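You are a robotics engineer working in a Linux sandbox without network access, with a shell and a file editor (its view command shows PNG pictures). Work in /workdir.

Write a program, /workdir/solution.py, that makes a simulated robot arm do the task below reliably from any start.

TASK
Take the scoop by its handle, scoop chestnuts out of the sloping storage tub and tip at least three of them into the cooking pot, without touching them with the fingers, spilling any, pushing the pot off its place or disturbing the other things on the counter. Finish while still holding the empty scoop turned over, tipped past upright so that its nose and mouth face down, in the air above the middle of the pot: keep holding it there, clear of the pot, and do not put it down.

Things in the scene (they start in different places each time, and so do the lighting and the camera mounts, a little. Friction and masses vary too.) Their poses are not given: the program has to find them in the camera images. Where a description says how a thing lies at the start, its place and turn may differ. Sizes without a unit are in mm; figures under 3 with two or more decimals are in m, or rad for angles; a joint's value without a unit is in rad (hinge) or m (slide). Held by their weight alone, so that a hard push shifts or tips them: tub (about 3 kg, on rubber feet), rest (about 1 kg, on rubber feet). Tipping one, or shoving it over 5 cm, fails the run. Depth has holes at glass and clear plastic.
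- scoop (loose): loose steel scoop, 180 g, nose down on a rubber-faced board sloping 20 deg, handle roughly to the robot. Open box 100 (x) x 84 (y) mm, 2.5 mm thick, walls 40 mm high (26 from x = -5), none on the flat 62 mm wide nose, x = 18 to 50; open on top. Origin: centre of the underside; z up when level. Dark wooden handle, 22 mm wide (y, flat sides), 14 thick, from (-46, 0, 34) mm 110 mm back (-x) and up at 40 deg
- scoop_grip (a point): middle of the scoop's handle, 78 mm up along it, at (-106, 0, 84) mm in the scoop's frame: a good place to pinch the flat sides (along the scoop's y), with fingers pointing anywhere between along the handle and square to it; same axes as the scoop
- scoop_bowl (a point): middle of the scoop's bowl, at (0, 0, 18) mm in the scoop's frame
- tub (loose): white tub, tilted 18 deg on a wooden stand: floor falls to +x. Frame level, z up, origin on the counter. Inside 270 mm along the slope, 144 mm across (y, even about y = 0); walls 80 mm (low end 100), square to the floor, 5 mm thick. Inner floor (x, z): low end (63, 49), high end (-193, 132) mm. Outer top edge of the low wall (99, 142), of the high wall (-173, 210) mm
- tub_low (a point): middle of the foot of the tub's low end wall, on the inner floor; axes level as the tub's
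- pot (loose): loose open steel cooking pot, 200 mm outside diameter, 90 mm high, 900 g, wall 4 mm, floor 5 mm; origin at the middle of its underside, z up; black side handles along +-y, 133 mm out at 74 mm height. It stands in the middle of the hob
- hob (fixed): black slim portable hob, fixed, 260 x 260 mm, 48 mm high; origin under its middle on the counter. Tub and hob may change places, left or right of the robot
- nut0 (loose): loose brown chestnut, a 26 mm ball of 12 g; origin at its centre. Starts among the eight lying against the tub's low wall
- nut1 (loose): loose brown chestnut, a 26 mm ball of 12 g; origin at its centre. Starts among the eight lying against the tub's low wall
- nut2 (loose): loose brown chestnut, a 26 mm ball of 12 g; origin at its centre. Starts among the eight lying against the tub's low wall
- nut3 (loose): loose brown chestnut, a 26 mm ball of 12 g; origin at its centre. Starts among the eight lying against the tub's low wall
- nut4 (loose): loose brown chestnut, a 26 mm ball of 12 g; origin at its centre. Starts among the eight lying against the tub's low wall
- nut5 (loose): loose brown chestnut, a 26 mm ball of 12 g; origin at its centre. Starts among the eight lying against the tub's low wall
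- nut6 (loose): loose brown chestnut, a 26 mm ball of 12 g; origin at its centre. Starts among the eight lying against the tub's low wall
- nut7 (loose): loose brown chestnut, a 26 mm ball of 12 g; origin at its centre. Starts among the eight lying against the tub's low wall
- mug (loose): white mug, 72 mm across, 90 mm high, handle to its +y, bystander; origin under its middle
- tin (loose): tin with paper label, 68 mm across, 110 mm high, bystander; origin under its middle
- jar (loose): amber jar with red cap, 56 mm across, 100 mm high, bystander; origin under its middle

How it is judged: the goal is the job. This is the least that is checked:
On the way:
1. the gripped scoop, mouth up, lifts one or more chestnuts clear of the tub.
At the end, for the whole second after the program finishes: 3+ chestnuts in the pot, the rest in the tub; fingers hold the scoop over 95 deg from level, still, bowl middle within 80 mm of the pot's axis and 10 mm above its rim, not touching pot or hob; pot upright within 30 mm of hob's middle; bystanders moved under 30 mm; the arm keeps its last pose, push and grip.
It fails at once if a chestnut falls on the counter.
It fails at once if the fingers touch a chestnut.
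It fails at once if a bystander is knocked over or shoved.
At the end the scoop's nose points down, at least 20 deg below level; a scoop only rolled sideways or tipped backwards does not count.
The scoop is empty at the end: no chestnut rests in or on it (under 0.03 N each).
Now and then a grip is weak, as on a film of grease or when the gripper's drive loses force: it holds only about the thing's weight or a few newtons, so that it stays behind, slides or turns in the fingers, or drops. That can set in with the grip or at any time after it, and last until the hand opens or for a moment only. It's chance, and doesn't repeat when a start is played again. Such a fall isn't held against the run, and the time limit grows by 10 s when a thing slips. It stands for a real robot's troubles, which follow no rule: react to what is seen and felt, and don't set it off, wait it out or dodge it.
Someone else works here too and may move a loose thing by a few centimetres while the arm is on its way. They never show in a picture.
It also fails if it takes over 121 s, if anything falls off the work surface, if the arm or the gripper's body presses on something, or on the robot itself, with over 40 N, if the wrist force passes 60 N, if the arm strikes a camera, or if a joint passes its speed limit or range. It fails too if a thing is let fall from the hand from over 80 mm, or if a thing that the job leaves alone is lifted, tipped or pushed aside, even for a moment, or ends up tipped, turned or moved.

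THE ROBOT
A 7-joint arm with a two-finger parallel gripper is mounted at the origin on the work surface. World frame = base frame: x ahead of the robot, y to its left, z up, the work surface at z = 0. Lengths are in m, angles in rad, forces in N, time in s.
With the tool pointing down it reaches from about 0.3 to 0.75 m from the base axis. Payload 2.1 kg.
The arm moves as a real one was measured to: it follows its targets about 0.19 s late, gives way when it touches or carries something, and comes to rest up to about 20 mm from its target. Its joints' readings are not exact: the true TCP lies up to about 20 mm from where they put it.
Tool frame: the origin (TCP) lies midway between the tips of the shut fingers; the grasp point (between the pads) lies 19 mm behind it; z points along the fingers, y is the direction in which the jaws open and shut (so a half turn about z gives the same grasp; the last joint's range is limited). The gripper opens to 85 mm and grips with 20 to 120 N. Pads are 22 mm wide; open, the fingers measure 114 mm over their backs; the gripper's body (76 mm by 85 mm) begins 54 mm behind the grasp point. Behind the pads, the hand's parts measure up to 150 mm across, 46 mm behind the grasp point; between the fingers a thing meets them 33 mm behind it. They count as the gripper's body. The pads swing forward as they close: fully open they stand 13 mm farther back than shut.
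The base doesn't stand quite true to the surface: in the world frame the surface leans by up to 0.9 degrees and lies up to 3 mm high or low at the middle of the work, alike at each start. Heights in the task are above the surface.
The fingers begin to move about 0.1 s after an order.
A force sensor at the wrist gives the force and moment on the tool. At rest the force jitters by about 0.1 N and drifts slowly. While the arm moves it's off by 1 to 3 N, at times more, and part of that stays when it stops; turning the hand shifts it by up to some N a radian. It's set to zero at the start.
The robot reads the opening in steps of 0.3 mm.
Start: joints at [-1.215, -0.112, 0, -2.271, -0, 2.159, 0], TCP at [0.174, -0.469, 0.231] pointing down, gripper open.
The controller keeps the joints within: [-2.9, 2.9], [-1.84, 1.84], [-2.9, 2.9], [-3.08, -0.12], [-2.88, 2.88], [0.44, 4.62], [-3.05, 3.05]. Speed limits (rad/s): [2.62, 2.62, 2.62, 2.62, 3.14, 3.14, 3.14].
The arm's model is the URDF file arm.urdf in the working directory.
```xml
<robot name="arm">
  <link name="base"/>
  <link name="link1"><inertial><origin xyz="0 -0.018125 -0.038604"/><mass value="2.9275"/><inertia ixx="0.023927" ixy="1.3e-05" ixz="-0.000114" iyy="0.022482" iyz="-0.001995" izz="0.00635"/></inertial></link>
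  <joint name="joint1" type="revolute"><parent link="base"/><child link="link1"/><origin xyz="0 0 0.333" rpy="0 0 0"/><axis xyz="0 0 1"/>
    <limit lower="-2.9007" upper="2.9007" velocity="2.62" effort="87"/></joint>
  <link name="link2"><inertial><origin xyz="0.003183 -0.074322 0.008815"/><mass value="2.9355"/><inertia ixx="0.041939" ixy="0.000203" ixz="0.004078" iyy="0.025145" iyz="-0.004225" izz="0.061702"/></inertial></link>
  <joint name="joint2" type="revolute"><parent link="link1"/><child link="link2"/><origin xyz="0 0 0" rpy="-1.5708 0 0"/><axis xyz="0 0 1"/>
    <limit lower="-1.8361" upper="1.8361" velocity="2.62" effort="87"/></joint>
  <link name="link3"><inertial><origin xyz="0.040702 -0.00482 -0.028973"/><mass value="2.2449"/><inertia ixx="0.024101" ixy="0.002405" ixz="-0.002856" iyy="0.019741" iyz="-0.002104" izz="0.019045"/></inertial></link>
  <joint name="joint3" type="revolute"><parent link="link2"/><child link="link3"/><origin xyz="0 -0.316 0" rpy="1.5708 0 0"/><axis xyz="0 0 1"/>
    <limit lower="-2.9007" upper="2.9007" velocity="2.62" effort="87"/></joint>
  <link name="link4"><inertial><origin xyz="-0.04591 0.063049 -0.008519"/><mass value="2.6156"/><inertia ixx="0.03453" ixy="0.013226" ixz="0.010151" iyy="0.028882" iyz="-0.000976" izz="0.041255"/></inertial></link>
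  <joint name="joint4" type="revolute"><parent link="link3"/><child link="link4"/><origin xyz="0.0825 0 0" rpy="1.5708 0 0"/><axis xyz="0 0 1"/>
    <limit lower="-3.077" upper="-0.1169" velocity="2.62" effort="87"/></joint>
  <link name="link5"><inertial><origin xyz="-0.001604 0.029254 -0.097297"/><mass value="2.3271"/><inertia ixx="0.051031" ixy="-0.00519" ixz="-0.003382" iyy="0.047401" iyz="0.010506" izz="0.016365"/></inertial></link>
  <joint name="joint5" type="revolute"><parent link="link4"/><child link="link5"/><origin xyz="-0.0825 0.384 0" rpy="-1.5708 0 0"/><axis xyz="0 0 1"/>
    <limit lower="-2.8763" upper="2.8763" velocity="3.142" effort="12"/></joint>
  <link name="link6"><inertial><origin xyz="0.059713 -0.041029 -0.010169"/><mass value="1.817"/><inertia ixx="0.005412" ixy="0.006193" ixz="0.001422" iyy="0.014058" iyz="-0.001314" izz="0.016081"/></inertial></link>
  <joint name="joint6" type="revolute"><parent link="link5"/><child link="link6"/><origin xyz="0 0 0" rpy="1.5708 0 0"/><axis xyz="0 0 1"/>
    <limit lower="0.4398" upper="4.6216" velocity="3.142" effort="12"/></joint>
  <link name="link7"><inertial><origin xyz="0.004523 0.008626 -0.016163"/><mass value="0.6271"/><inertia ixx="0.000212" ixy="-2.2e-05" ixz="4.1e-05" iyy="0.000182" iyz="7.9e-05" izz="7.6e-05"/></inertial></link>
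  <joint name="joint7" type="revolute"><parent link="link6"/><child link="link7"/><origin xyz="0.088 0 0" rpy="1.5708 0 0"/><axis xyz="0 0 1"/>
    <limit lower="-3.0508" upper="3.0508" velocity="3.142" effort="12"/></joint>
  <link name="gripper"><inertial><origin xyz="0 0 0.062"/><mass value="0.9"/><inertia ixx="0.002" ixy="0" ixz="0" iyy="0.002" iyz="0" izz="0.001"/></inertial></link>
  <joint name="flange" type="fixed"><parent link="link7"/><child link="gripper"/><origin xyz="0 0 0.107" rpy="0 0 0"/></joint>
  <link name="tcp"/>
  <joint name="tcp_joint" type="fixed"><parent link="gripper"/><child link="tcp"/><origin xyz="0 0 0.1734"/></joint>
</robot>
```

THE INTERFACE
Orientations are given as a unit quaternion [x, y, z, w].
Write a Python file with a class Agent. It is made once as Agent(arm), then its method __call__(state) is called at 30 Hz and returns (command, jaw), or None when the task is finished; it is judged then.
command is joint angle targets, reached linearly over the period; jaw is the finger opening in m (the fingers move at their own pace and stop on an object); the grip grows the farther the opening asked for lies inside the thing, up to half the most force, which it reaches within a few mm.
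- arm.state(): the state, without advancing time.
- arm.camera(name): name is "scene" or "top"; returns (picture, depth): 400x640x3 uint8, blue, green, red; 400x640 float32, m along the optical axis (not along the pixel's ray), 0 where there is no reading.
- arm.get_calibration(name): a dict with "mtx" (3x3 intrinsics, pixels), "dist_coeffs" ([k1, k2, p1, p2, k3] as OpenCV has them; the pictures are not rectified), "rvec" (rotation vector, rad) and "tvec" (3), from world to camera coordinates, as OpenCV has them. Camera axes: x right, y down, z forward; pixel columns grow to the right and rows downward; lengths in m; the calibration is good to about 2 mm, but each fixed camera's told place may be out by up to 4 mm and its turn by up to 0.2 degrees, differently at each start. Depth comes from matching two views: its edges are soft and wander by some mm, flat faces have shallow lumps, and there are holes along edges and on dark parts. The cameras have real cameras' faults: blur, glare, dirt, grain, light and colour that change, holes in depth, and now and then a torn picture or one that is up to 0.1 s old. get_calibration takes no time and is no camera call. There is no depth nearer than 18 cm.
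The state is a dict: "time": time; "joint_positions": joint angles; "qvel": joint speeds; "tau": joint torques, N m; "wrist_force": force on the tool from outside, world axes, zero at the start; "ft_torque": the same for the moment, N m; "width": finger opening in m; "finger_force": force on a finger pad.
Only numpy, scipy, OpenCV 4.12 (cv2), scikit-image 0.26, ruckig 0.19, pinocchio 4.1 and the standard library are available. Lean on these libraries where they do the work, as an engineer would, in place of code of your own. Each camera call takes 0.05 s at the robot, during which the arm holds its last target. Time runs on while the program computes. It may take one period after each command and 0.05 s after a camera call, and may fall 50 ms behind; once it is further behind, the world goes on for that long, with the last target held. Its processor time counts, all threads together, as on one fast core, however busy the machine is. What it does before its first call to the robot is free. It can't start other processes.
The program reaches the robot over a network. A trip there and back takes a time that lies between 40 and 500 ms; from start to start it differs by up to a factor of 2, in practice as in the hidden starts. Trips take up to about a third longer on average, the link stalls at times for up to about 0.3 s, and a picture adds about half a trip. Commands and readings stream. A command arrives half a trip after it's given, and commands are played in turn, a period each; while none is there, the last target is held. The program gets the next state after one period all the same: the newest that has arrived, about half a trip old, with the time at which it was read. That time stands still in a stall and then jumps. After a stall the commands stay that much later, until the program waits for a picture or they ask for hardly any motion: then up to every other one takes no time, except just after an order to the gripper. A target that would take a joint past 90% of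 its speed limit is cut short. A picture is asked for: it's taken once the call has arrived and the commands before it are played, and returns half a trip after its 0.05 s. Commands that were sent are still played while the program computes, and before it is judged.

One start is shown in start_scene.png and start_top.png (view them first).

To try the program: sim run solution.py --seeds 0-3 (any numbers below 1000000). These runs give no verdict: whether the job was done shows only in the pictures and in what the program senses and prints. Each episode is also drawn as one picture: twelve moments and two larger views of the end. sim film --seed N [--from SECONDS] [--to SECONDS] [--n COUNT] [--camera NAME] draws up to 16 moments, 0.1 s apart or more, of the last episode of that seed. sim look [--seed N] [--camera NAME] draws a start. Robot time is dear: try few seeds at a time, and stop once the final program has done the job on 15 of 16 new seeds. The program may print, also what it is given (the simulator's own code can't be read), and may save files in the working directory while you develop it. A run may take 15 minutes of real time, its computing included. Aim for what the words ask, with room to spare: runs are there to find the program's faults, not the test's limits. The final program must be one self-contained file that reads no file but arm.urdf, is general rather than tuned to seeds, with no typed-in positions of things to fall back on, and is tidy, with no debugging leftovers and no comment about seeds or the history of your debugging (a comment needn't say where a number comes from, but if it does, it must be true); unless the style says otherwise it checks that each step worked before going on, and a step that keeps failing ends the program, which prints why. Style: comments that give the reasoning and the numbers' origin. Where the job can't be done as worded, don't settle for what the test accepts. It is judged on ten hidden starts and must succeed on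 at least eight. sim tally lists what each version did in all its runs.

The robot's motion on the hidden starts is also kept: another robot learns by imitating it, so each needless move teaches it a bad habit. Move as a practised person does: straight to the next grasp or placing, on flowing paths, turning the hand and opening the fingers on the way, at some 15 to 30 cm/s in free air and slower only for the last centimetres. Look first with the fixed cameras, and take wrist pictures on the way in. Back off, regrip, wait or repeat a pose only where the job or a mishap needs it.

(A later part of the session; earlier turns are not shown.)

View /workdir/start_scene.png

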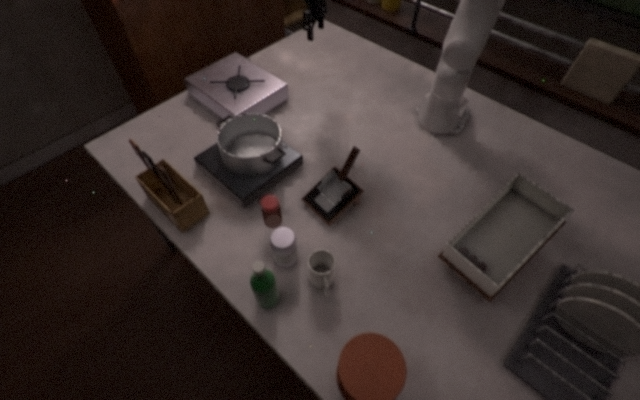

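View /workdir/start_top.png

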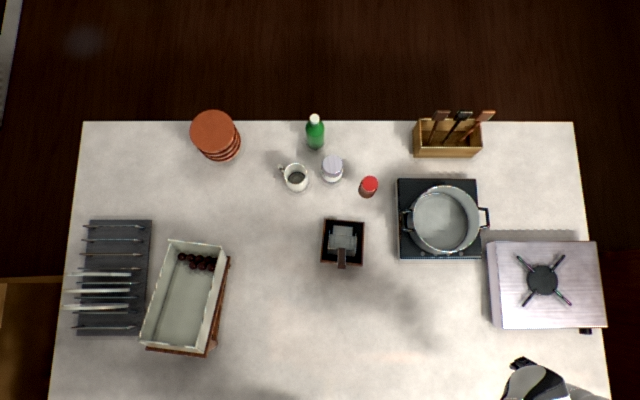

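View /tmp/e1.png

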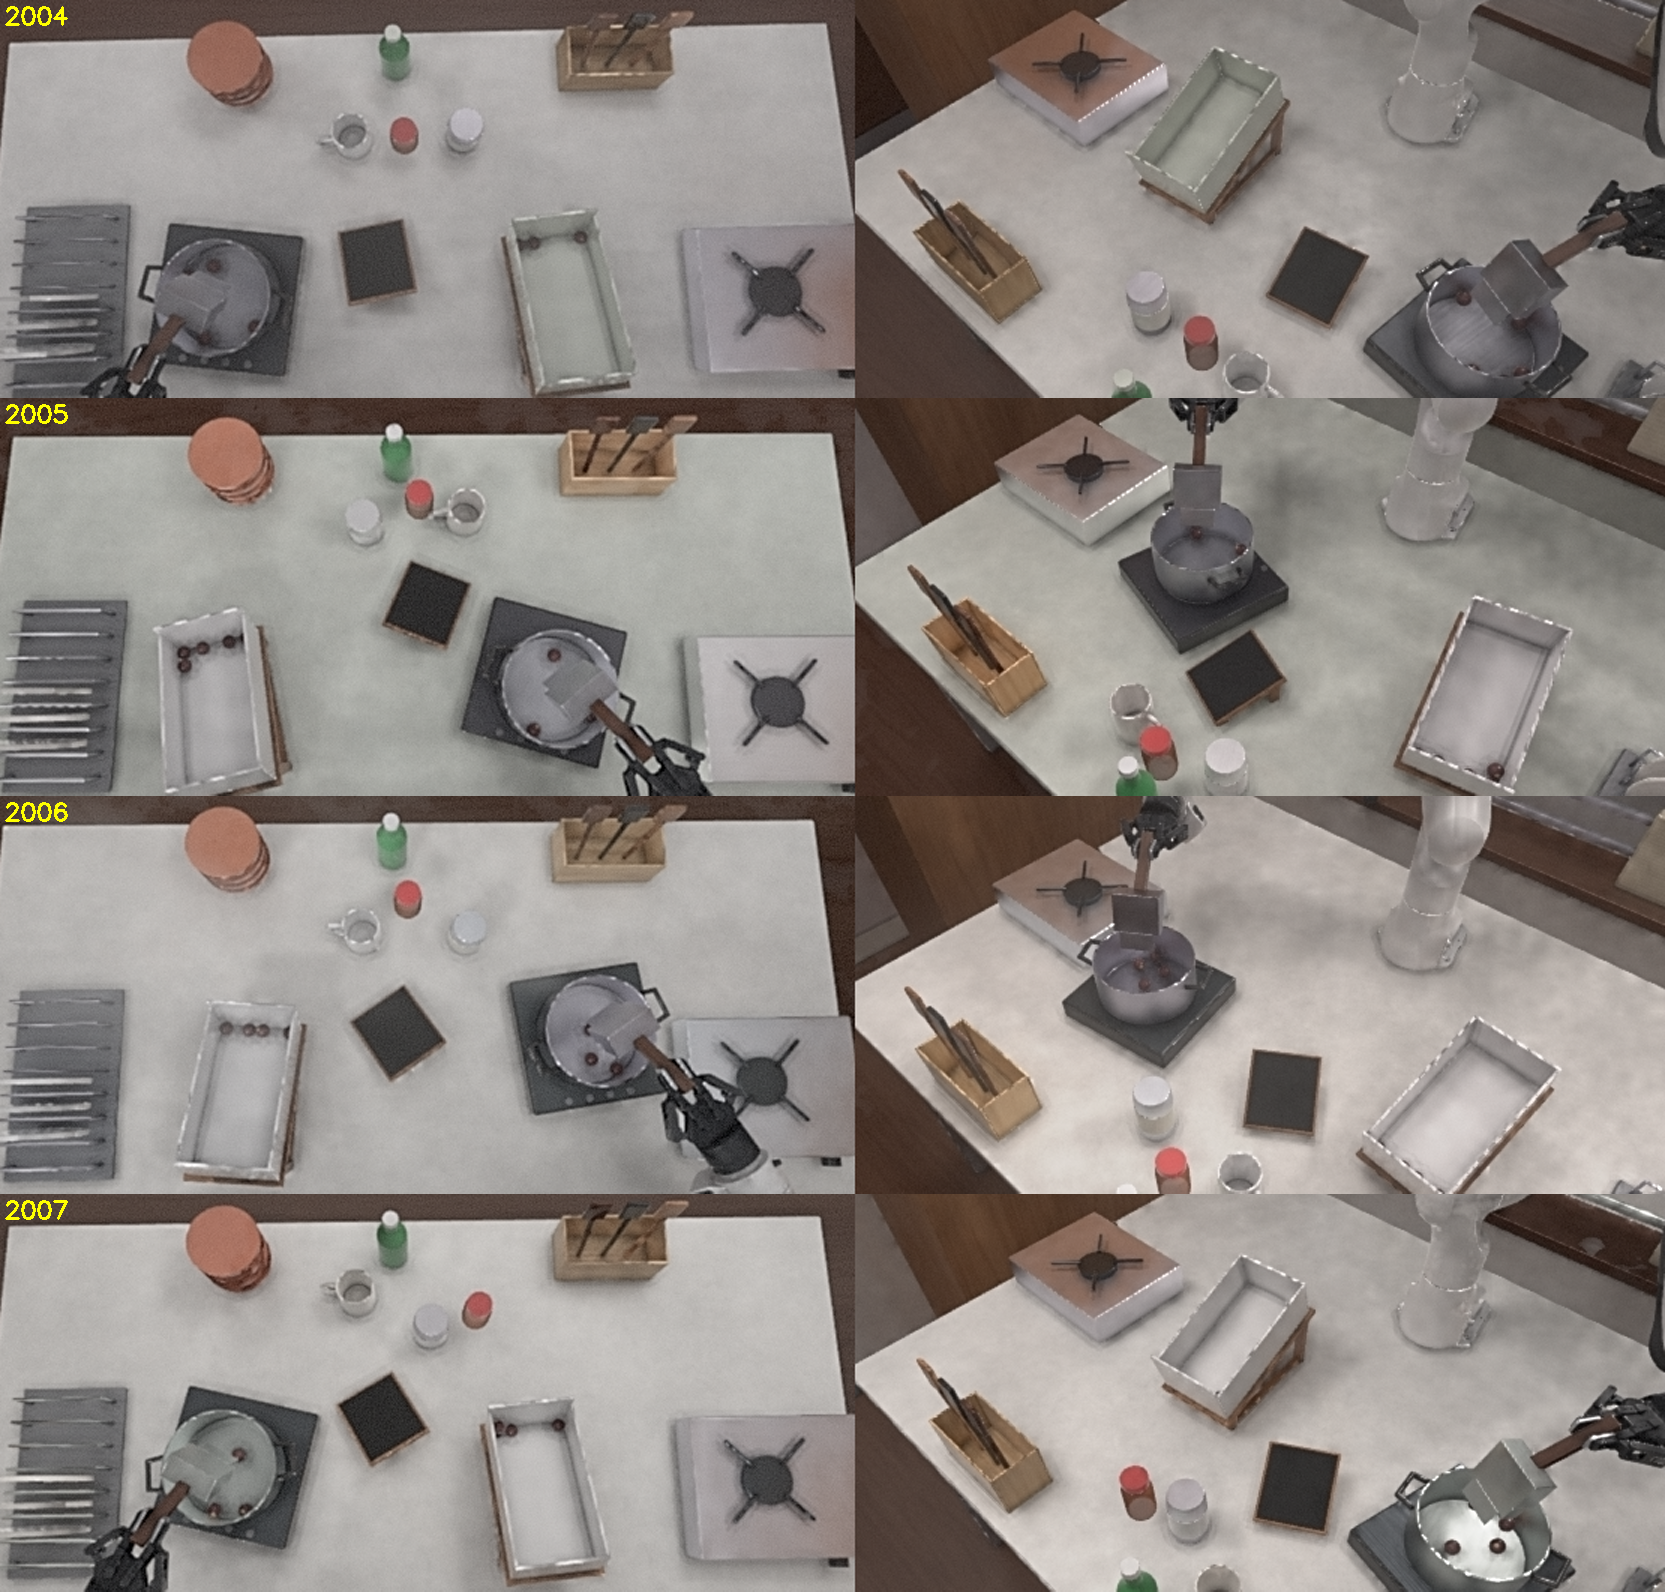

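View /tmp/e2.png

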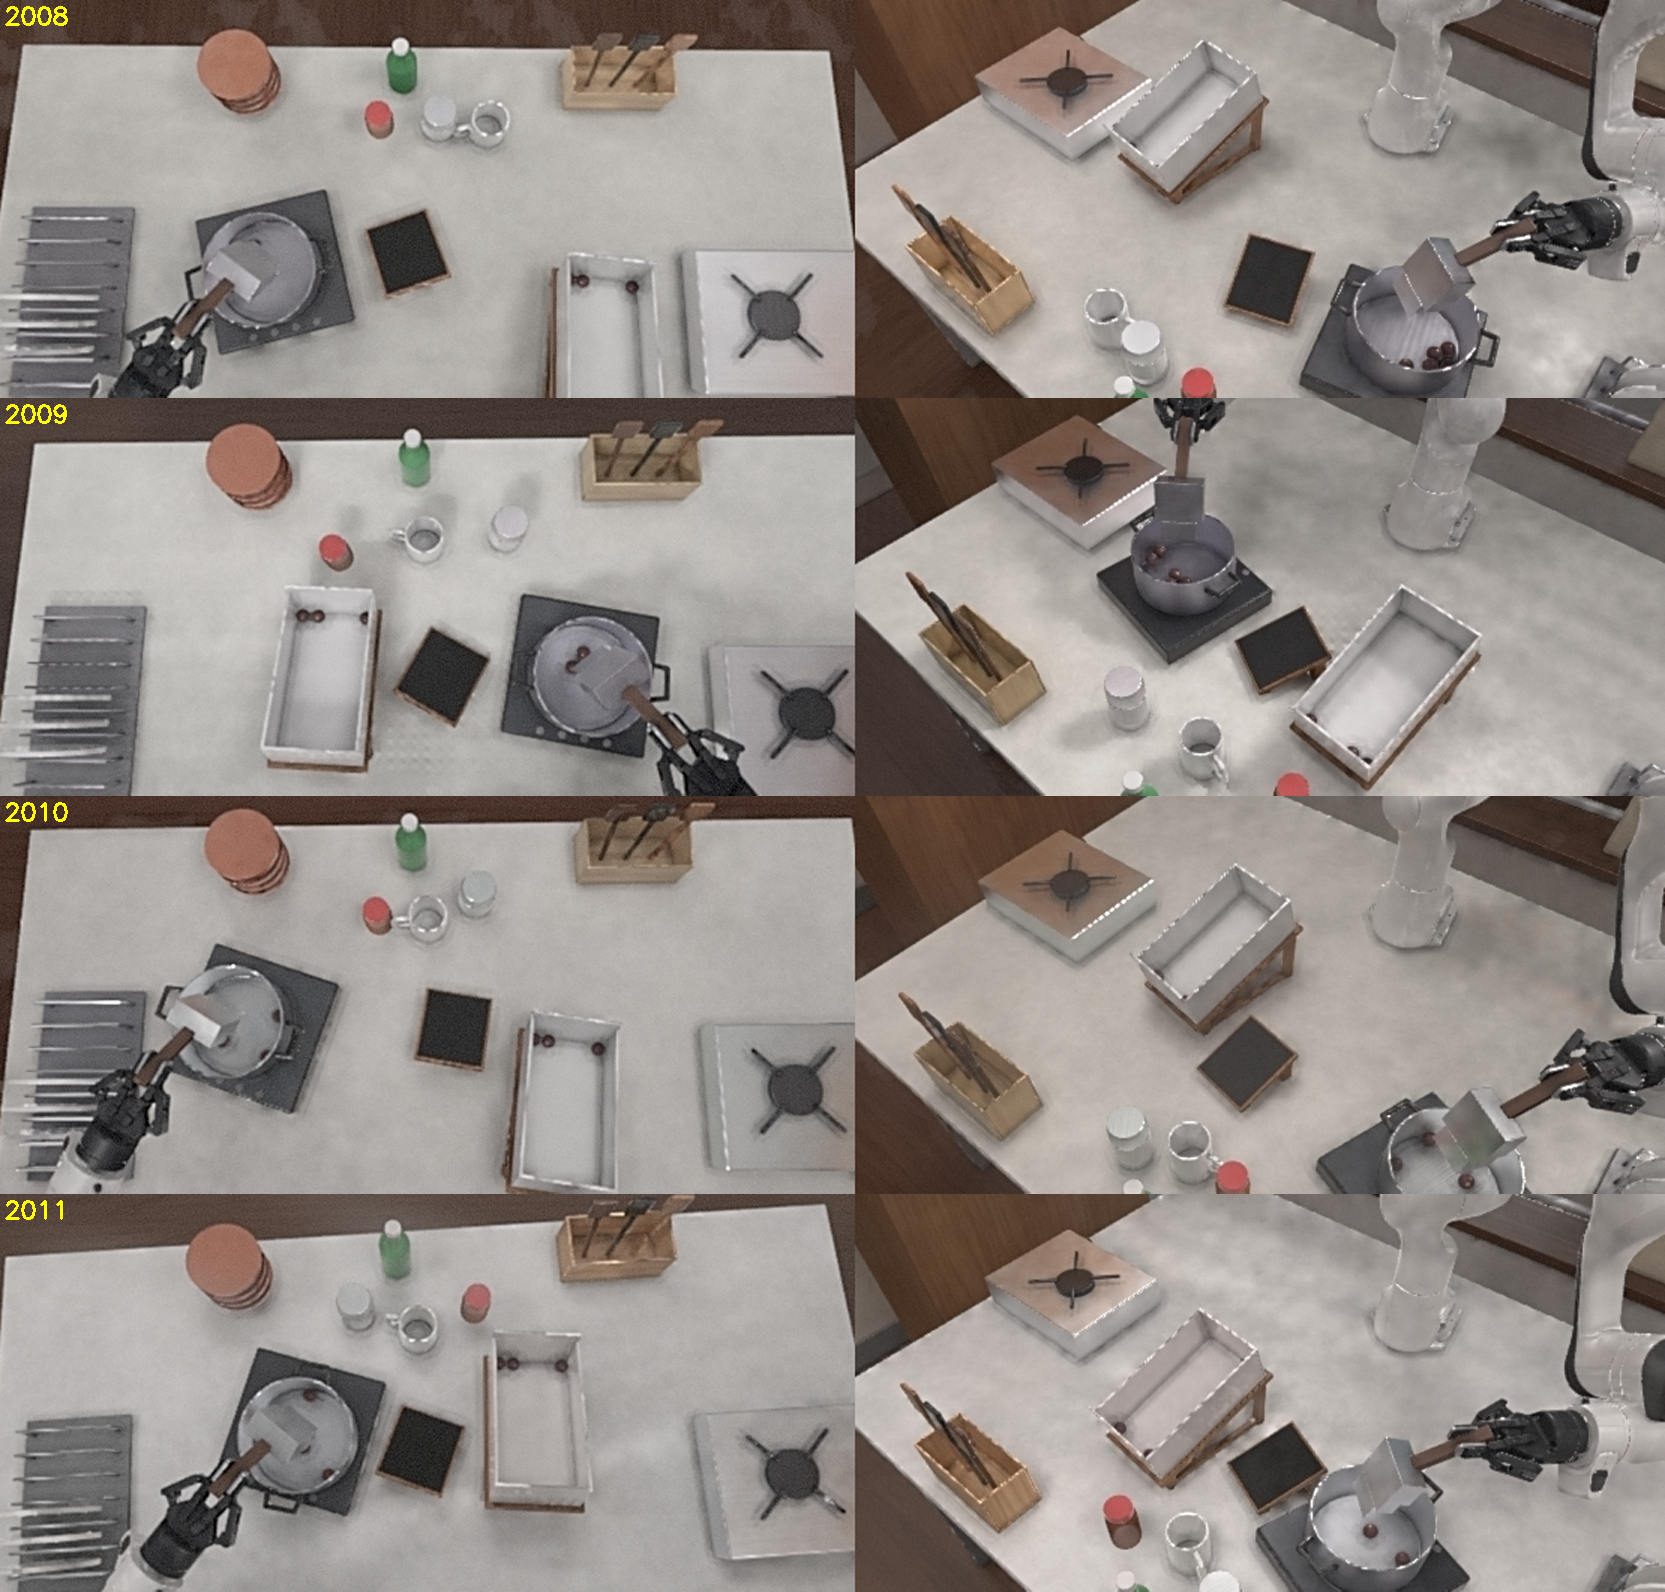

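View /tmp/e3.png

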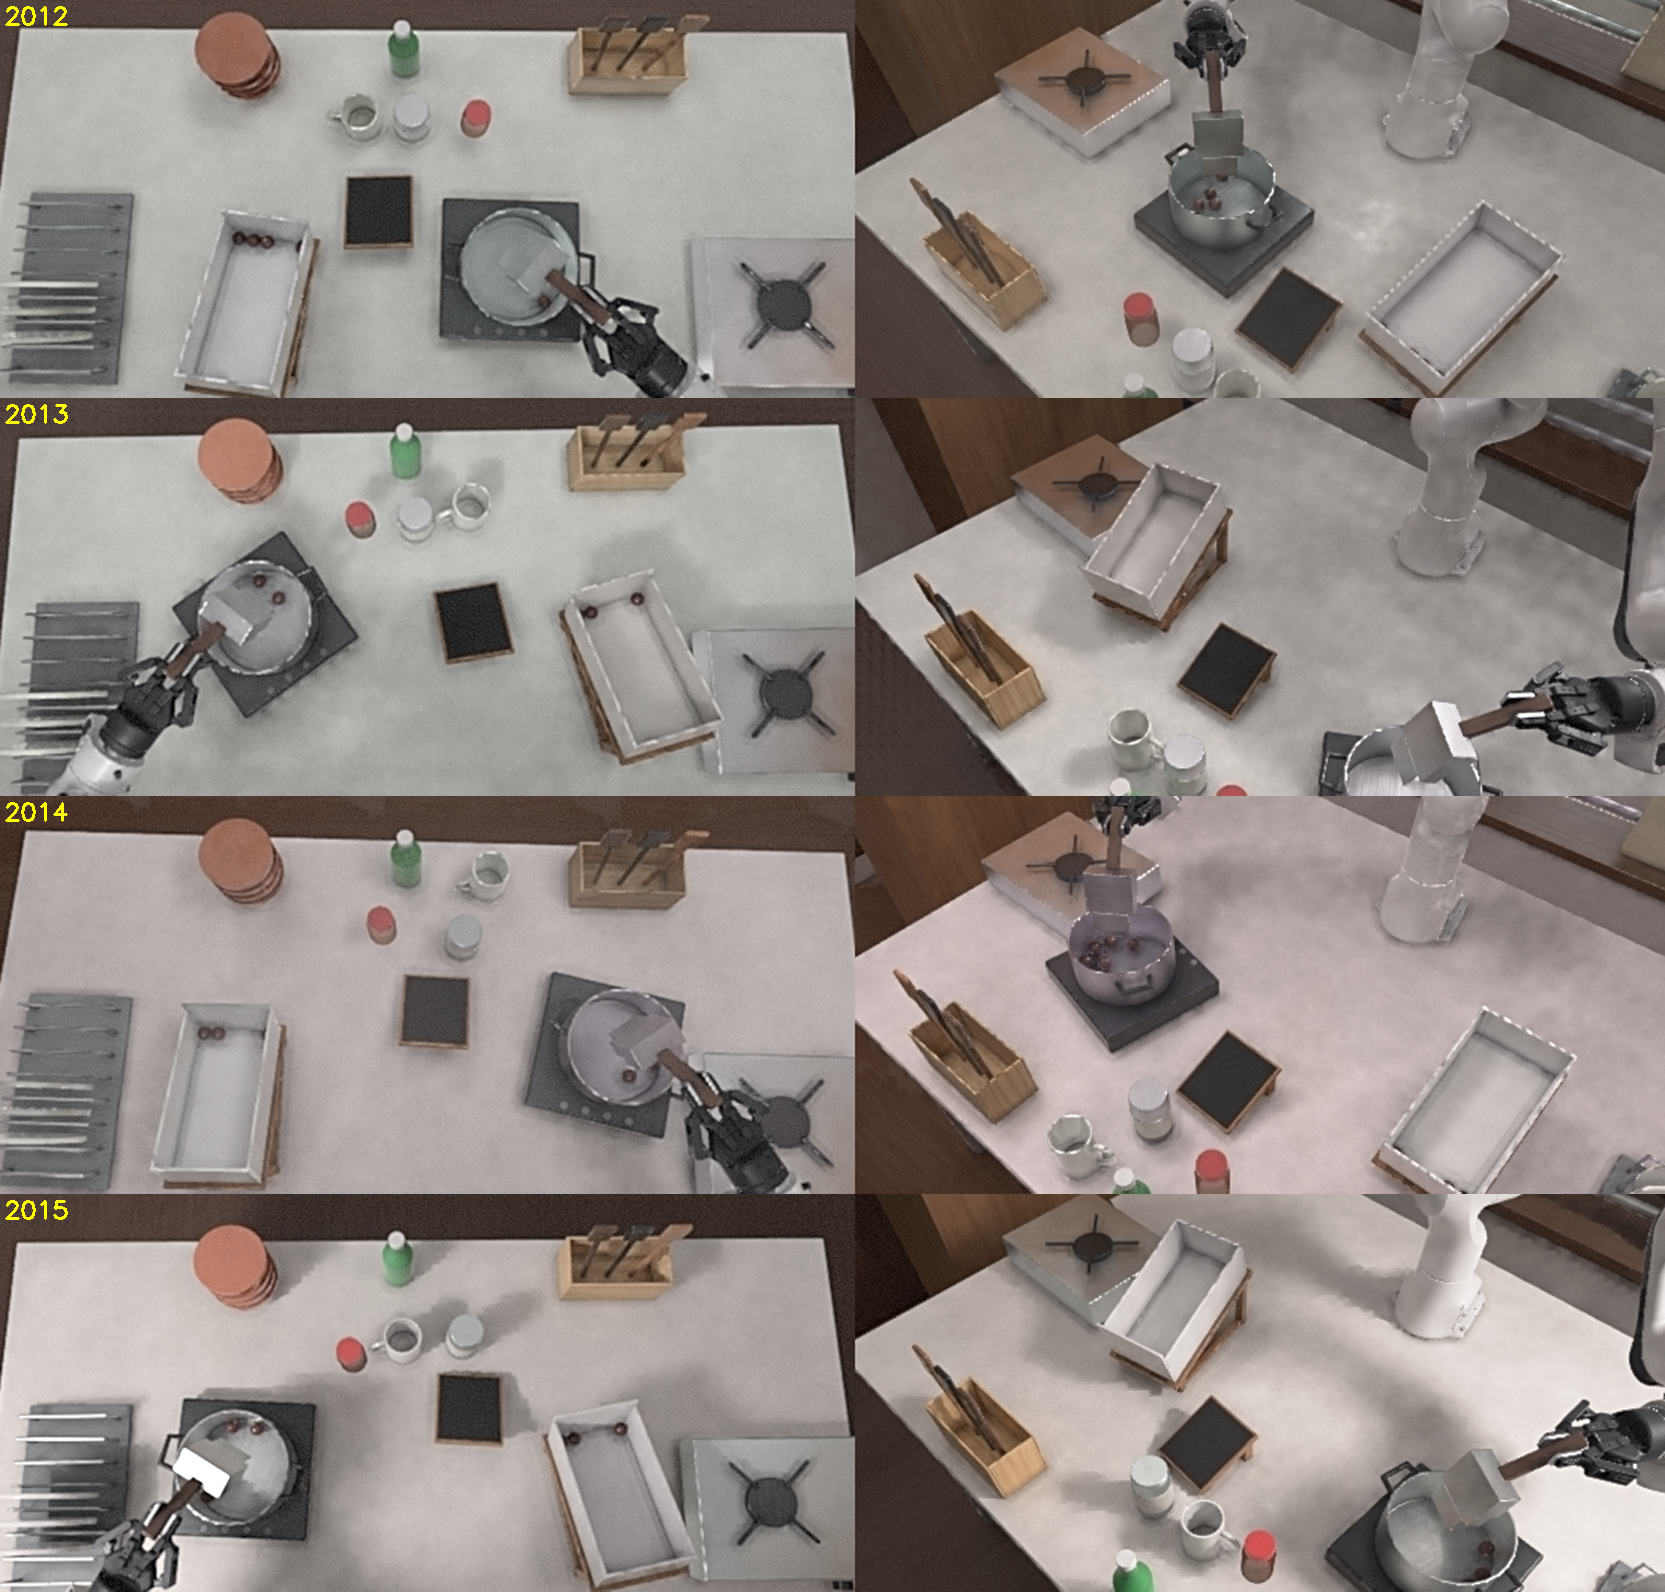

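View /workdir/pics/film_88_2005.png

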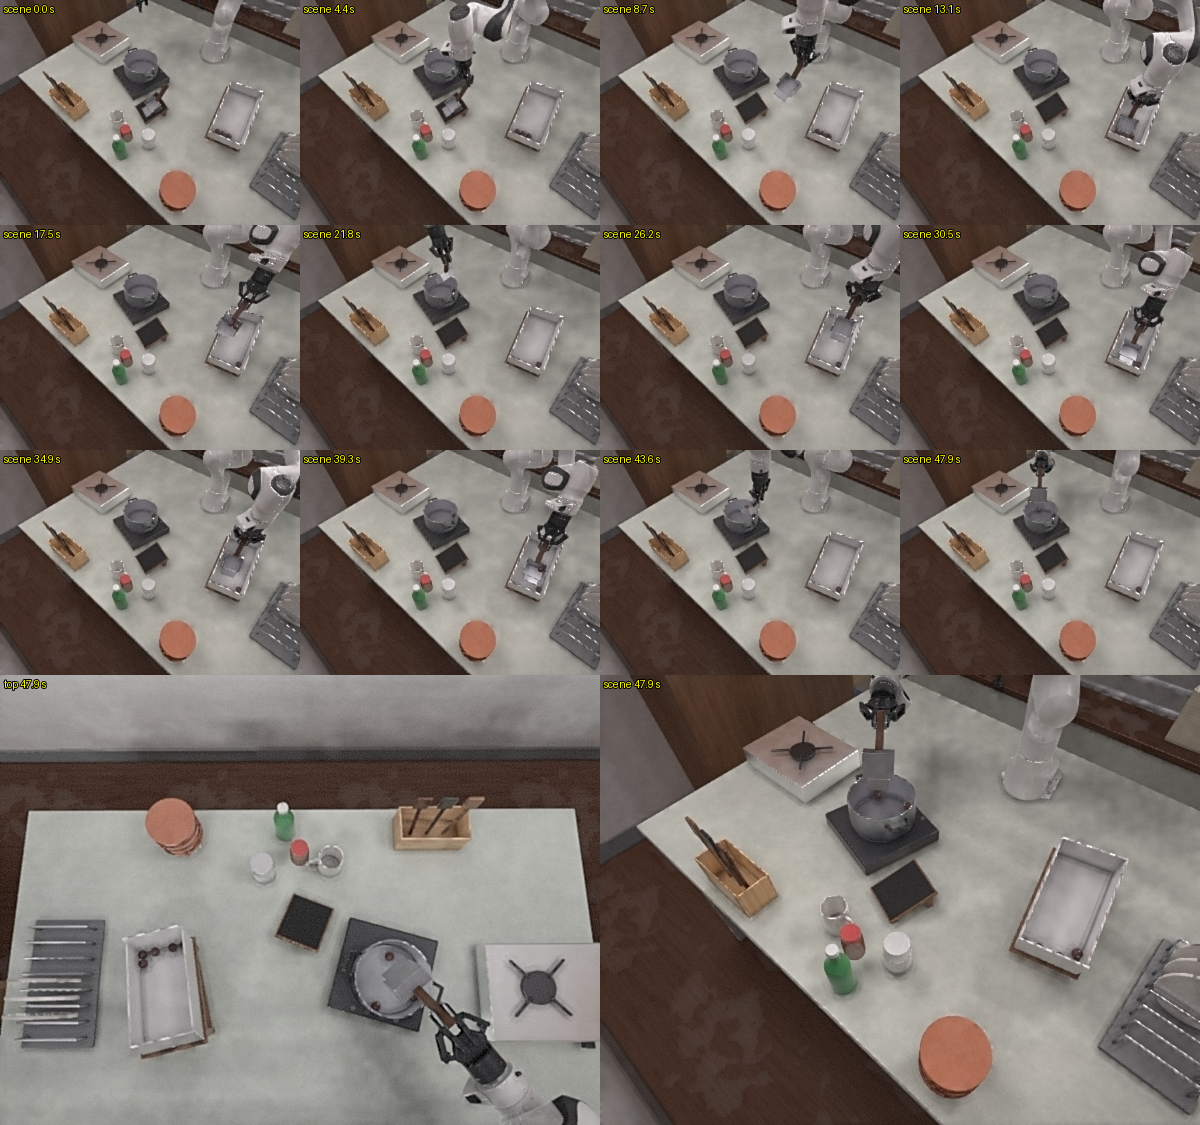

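```bash
cd /workdir && sim film --seed 2003 --from 20 --to 25.6 --n 4 --camera top; sim film --seed 2005 --from 42.5 --to 47.5 --n 4 --camera top; sim film --seed 2013 --from 5 --to 16 --n 12 --camera scene; sim tally | tail -8; grep -n -i "seed\|debug\|open(\|imwrite\|pickle" solution.py; grep -n "print(" solution.py; wc -l solution.py
```

```text
picture: /workdir/pics/part_3_2003.png
picture: /workdir/pics/part_4_2005.png
picture: /workdir/pics/part_5_2013.png
version 9, dev/trial.py: 1 runs, on seeds 32; peak wrist force 9 N, highest fall 76 mm, largest shift of a thing to be left alone 0 mm
version 10, dev/trial.py: 1 runs, on seeds 33; peak wrist force 9 N, highest fall 80 mm, largest shift of a thing to be left alone 0 mm
version 11, dev/trial.py: 1 runs, on seeds 34; peak wrist force 14 N, highest fall 88 mm, largest shift of a thing to be left alone 0 mm
version 12, dev/trial.py: 8 runs, on seeds 34-41; peak wrist force 14 N, highest fall 98 mm, largest shift of a thing to be left alone 0 mm
version 13, dev/trial.py: 4 runs, on seeds 11,38,41-42; peak wrist force 11 N, highest fall 96 mm, largest shift of a thing to be left alone 0 mm
version 14, solution.py: 16 runs, on seeds 1000-1015; peak wrist force 15 N, highest fall 97 mm, largest shift of a thing to be left alone 0 mm
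version 15, dev/trial.py: 3 runs, on seeds 1006-1007,1012; peak wrist force 14 N, highest fall 89 mm, largest shift of a thing to be left alone 0 mm
version 16, solution.py as it stands: 16 runs, on seeds 2000-2015; peak wrist force 14 N, highest fall 96 mm, largest shift of a thing to be left alone 0 mm
814:            print("Stopped:", failure)
834:                    print(f"Done: at least {self.delivered} chestnuts tipped into the pot.")
837:                print(f"At {self.state['time']:.1f} s: {mishap}.")
1201 solution.py
```

View /workdir/pics/part_3_2003.png

View /workdir/pics/part_4_2005.png

View /workdir/pics/part_5_2013.png

```bash
cd /workdir && sim tally; sim --help 2>&1 | head -30; grep -n "def pour" -A75 solution.py; grep -n -i "POUR" solution.py | head -30
```

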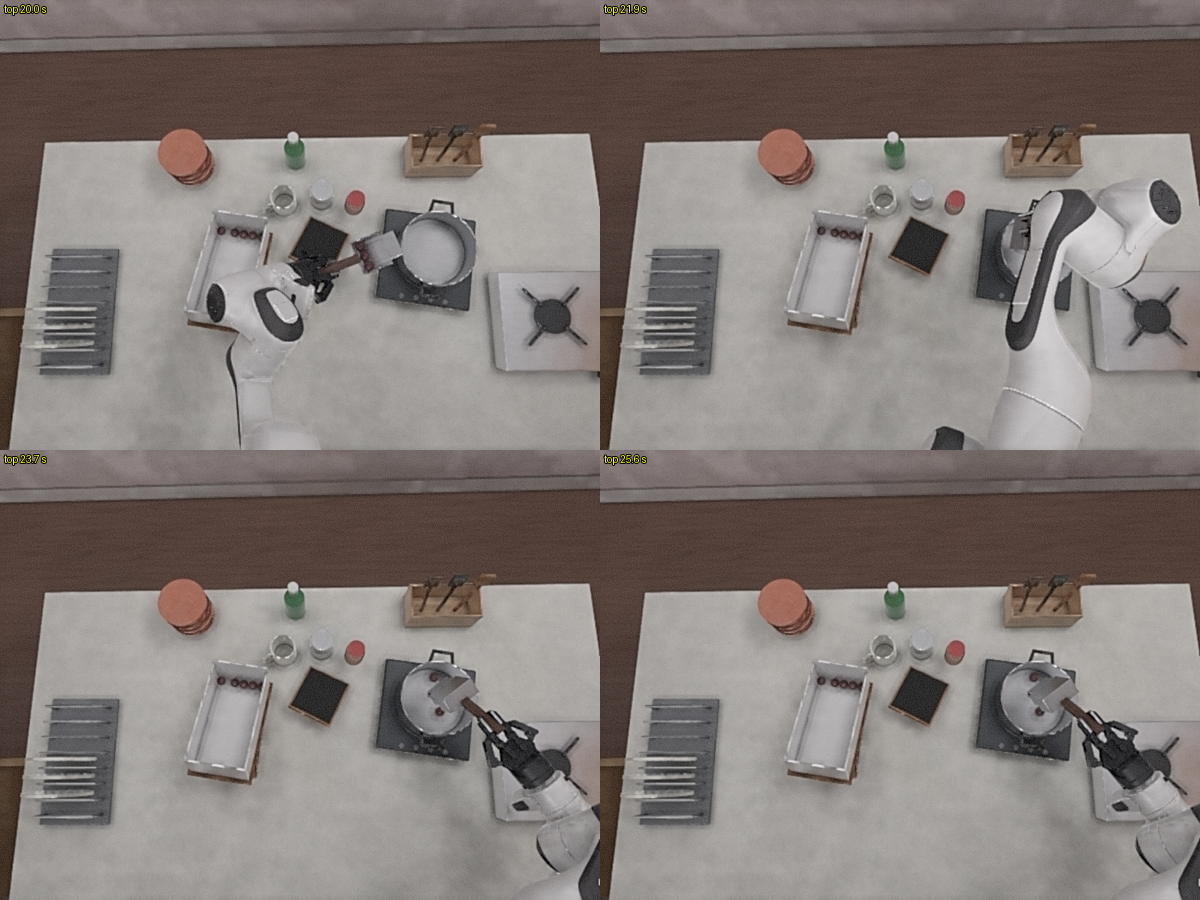

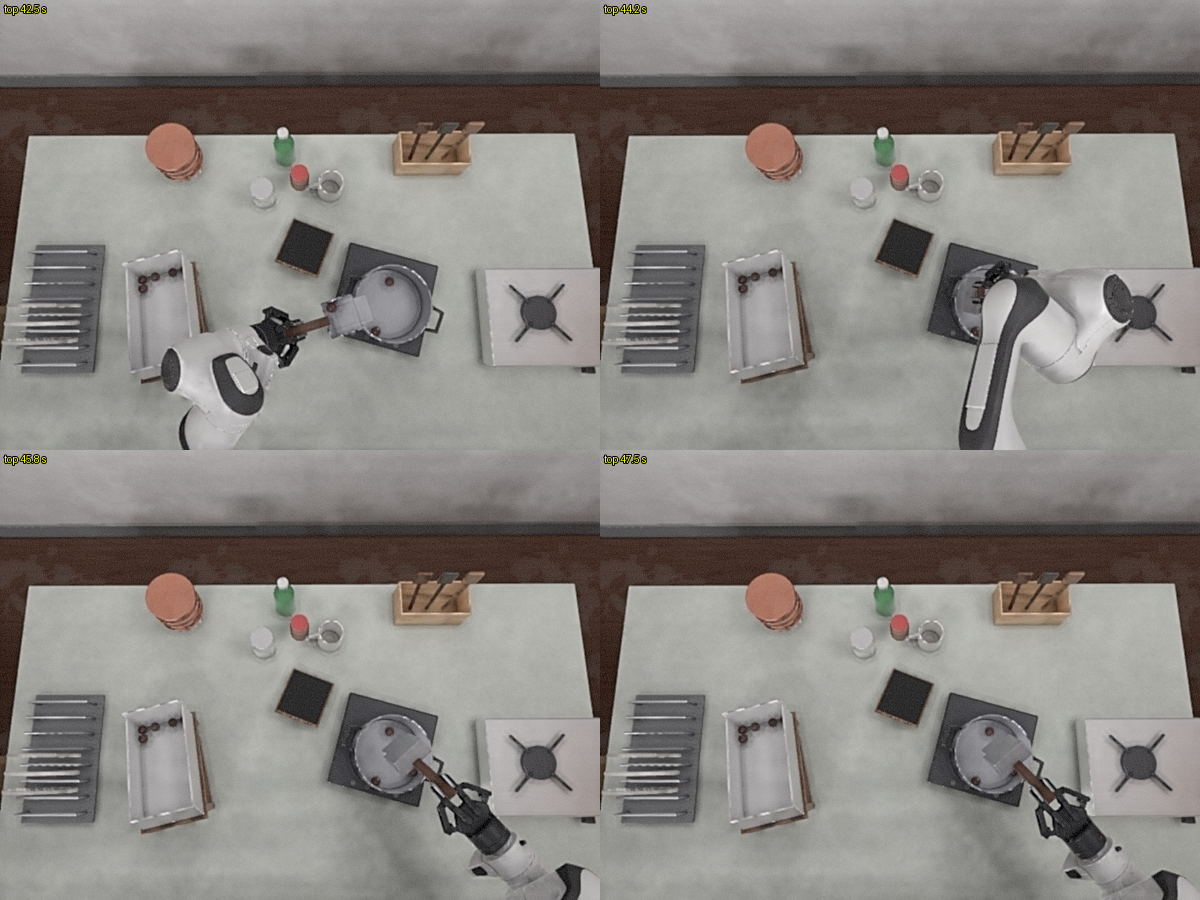

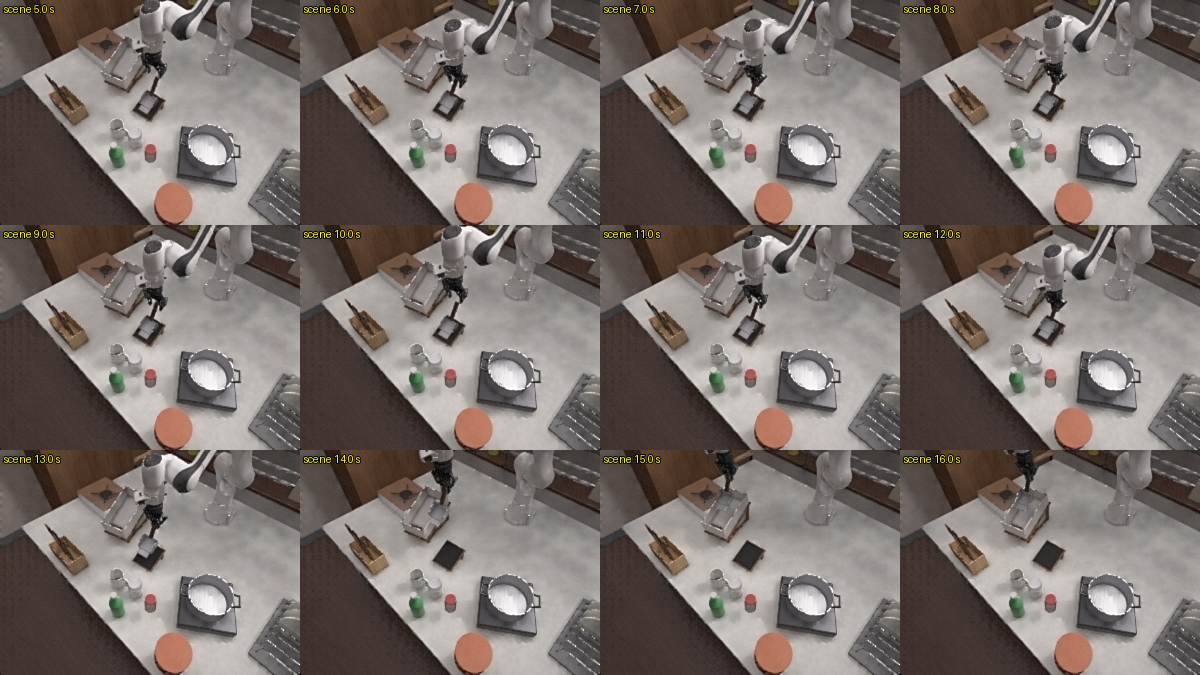

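```text
versions 1-4: 22 runs
version 5, dev/trial.py: 12 runs, on seeds 3,7,11-20; peak wrist force 14 N, highest fall 95 mm, largest shift of a thing to be left alone 0 mm
version 6, dev/trial.py: 10 runs, on seeds 11,15,21-28; peak wrist force 13 N, highest fall 94 mm, largest shift of a thing to be left alone 0 mm
version 7, dev/trial.py: 1 runs, on seeds 30; peak wrist force 7 N, highest fall 95 mm, largest shift of a thing to be left alone 0 mm
version 8, dev/trial.py: 1 runs, on seeds 31; peak wrist force 8 N, highest fall 90 mm, largest shift of a thing to be left alone 0 mm
version 9, dev/trial.py: 1 runs, on seeds 32; peak wrist force 9 N, highest fall 76 mm, largest shift of a thing to be left alone 0 mm
version 10, dev/trial.py: 1 runs, on seeds 33; peak wrist force 9 N, highest fall 80 mm, largest shift of a thing to be left alone 0 mm
version 11, dev/trial.py: 1 runs, on seeds 34; peak wrist force 14 N, highest fall 88 mm, largest shift of a thing to be left alone 0 mm
version 12, dev/trial.py: 8 runs, on seeds 34-41; peak wrist force 14 N, highest fall 98 mm, largest shift of a thing to be left alone 0 mm
version 13, dev/trial.py: 4 runs, on seeds 11,38,41-42; peak wrist force 11 N, highest fall 96 mm, largest shift of a thing to be left alone 0 mm
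version 14, solution.py: 16 runs, on seeds 1000-1015; peak wrist force 15 N, highest fall 97 mm, largest shift of a thing to be left alone 0 mm
version 15, dev/trial.py: 3 runs, on seeds 1006-1007,1012; peak wrist force 14 N, highest fall 89 mm, largest shift of a thing to be left alone 0 mm
version 16, solution.py as it stands: 16 runs, on seeds 2000-2015; peak wrist force 14 N, highest fall 96 mm, largest shift of a thing to be left alone 0 mm
usage: sim [-h] {run,look,film,tally} ...

positional arguments:
  {run,look,film,tally}

options:
  -h, --help            show this help message and exit
1121:    def pour(self):
1122-        """Tip the load into the pot; returns whether the job is done."""
1123-        k = self.kitchen
1124-        yield from self.play(self.plan_pour(), 15)
1125-        self.load, self.delivered = 0, self.delivered + self.load
1126-        done = self.delivered >= WANTED
1127-        view = self.see_held("top", "scene", "top") if done else self.look("top")
1128-        if view.camera.name == "top":
1129-            # The scoop hides part of the pot's floor, but what is still in the tub shows.
1130-            self.delivered = min(self.delivered, ALL_NUTS - k.nuts_in_tub(view))
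1131-            k.choose_lane(view)
1132-        if self.delivered < WANTED:
1133-            return False
1134-        k.follow_pot(view)
1135-        bowl = self.hand() @ self.held @ BOWL
1136-        if dip(bowl) < END_PITCH - 9 * DEG or self.state["finger_force"] < FIRM:
1137-            raise Mishap("the scoop has not turned over with the hand")
1138-        if k.off_pot(bowl[:3, 3]) > 0.04:
1139-            raise Mishap("the scoop is not over the middle of the pot")
1140-        return True
1141-
1142-    def recover(self):
1143-        """Take stock after a mishap: end with the scoop held well, or lying where it is known."""
1144-        k = self.kitchen
1145-        if self.held is None or self.state["width"] < 0.01:
1146-            yield from self.look_for_scoop()
1147-            return
1148-        self.see_held("scene", "top", "scene")
1149-        nose = self.nose()
1150-        at_pot = k.off_pot(nose[:3, 3]) < 0.1
1151-        if dip(nose) > 15 * DEG:    # whatever was in the scoop has rolled out
1152-            self.load, self.delivered = 0, self.delivered + (self.load if at_pot else 0)
1153-        elif dip(nose) > -3 * DEG:  # some may have: count on one, and come back for more
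1154-            self.load = min(self.load, 1)
1155-        if self.load and not k.over_tub(nose[:3, 3]):
1156-            return
1157-        if self.well_held((25 if self.delivered >= WANTED else 13) * DEG):
1158-            return
1159-        if k.over_tub(nose[:3, 3]) and dip(nose) < 15 * DEG:
1160-            self.load = 0
1161-            yield from self.move(self.held @ NOSE, [(self.hover(), 0.1)], turn_rate=0.4)
1162-        yield from self.put_back()
1163-
1164-    def put_back(self):
1165-        """Lay the scoop on its rest and let go, for a fresh grip."""
1166-        flat = self.rest @ NOSE
1167-        if norm((self.hand(self.q) - self.rest)[:2, 3]) > 0.08:
1168-            sag = np.clip(dip(inv(self.seat) @ self.held), -15 * DEG, 20 * DEG)
1169-            over = pose(self.rest[:3, 3] + (0, 0, 0.1), heading(self.rest), REST_SLOPE - sag)
1170-            yield from self.move(self.seat, self.way_up() + [(raised(over, SWING_HEIGHT), TRAVEL),
1171-                                                              (over, 0.2)])
1172-            self.see_held("scene", "top", "scene")
1173-        nose = self.nose()
1174-        if norm((nose - flat)[:3, 3]) > 0.01 or angle_between(nose, flat) > 6 * DEG:
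1175-            # Nose first, then down about the nose: right for a tight and for a loose grip.
1176-            steep = flat @ pose(pitch=max(dip(nose) - REST_SLOPE, 0))
1177-            legs = [(pose((0, 0, 0.015)) @ steep, 0.15), (steep, 0.06), (flat, 0.06)]
1178-            yield from self.move(self.held @ NOSE, legs, 0.4, 0.6, force_limit=17)
1179-        self.held, self.kitchen.scoop = None, self.rest
1180-        yield from self.let_go()
1181-
1182-    def let_go(self):
1183-        yield from self.set_jaw(OPEN, lambda state: state["width"] > 0.035)
1184-
1185-    def look_for_scoop(self):
1186-        k = self.kitchen
1187-        if self.held is not None and k.off_pot(self.nose()[:3, 3]) < 0.1:
1188-            self.delivered += self.load
1189-        self.held, self.load = None, 0
1190-        yield from self.let_go()
1191-        for draw_back in (0, 0.1, 0.1):
1192-            *legs, (T, speed) = self.way_up()
1193-            T = pose((-draw_back / 2, 0, draw_back)) @ T
1194-            if norm(T - self.hand(self.q) @ self.seat) > 0.03:
1195-                yield from self.move(self.seat, legs + [(T, speed)])
1196-            for name in ("scene", "top"):
833:                if (yield from self.pour()):
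957:        """Legs for the seat that lift the hand clear and, after a pour, turn it back."""
1076:    def plan_pour(self):
1091:        # Degrees of nose-up tilt on the way and of turn at the pour's start and end, and
1121:    def pour(self):
1124:        yield from self.play(self.plan_pour(), 15)
```

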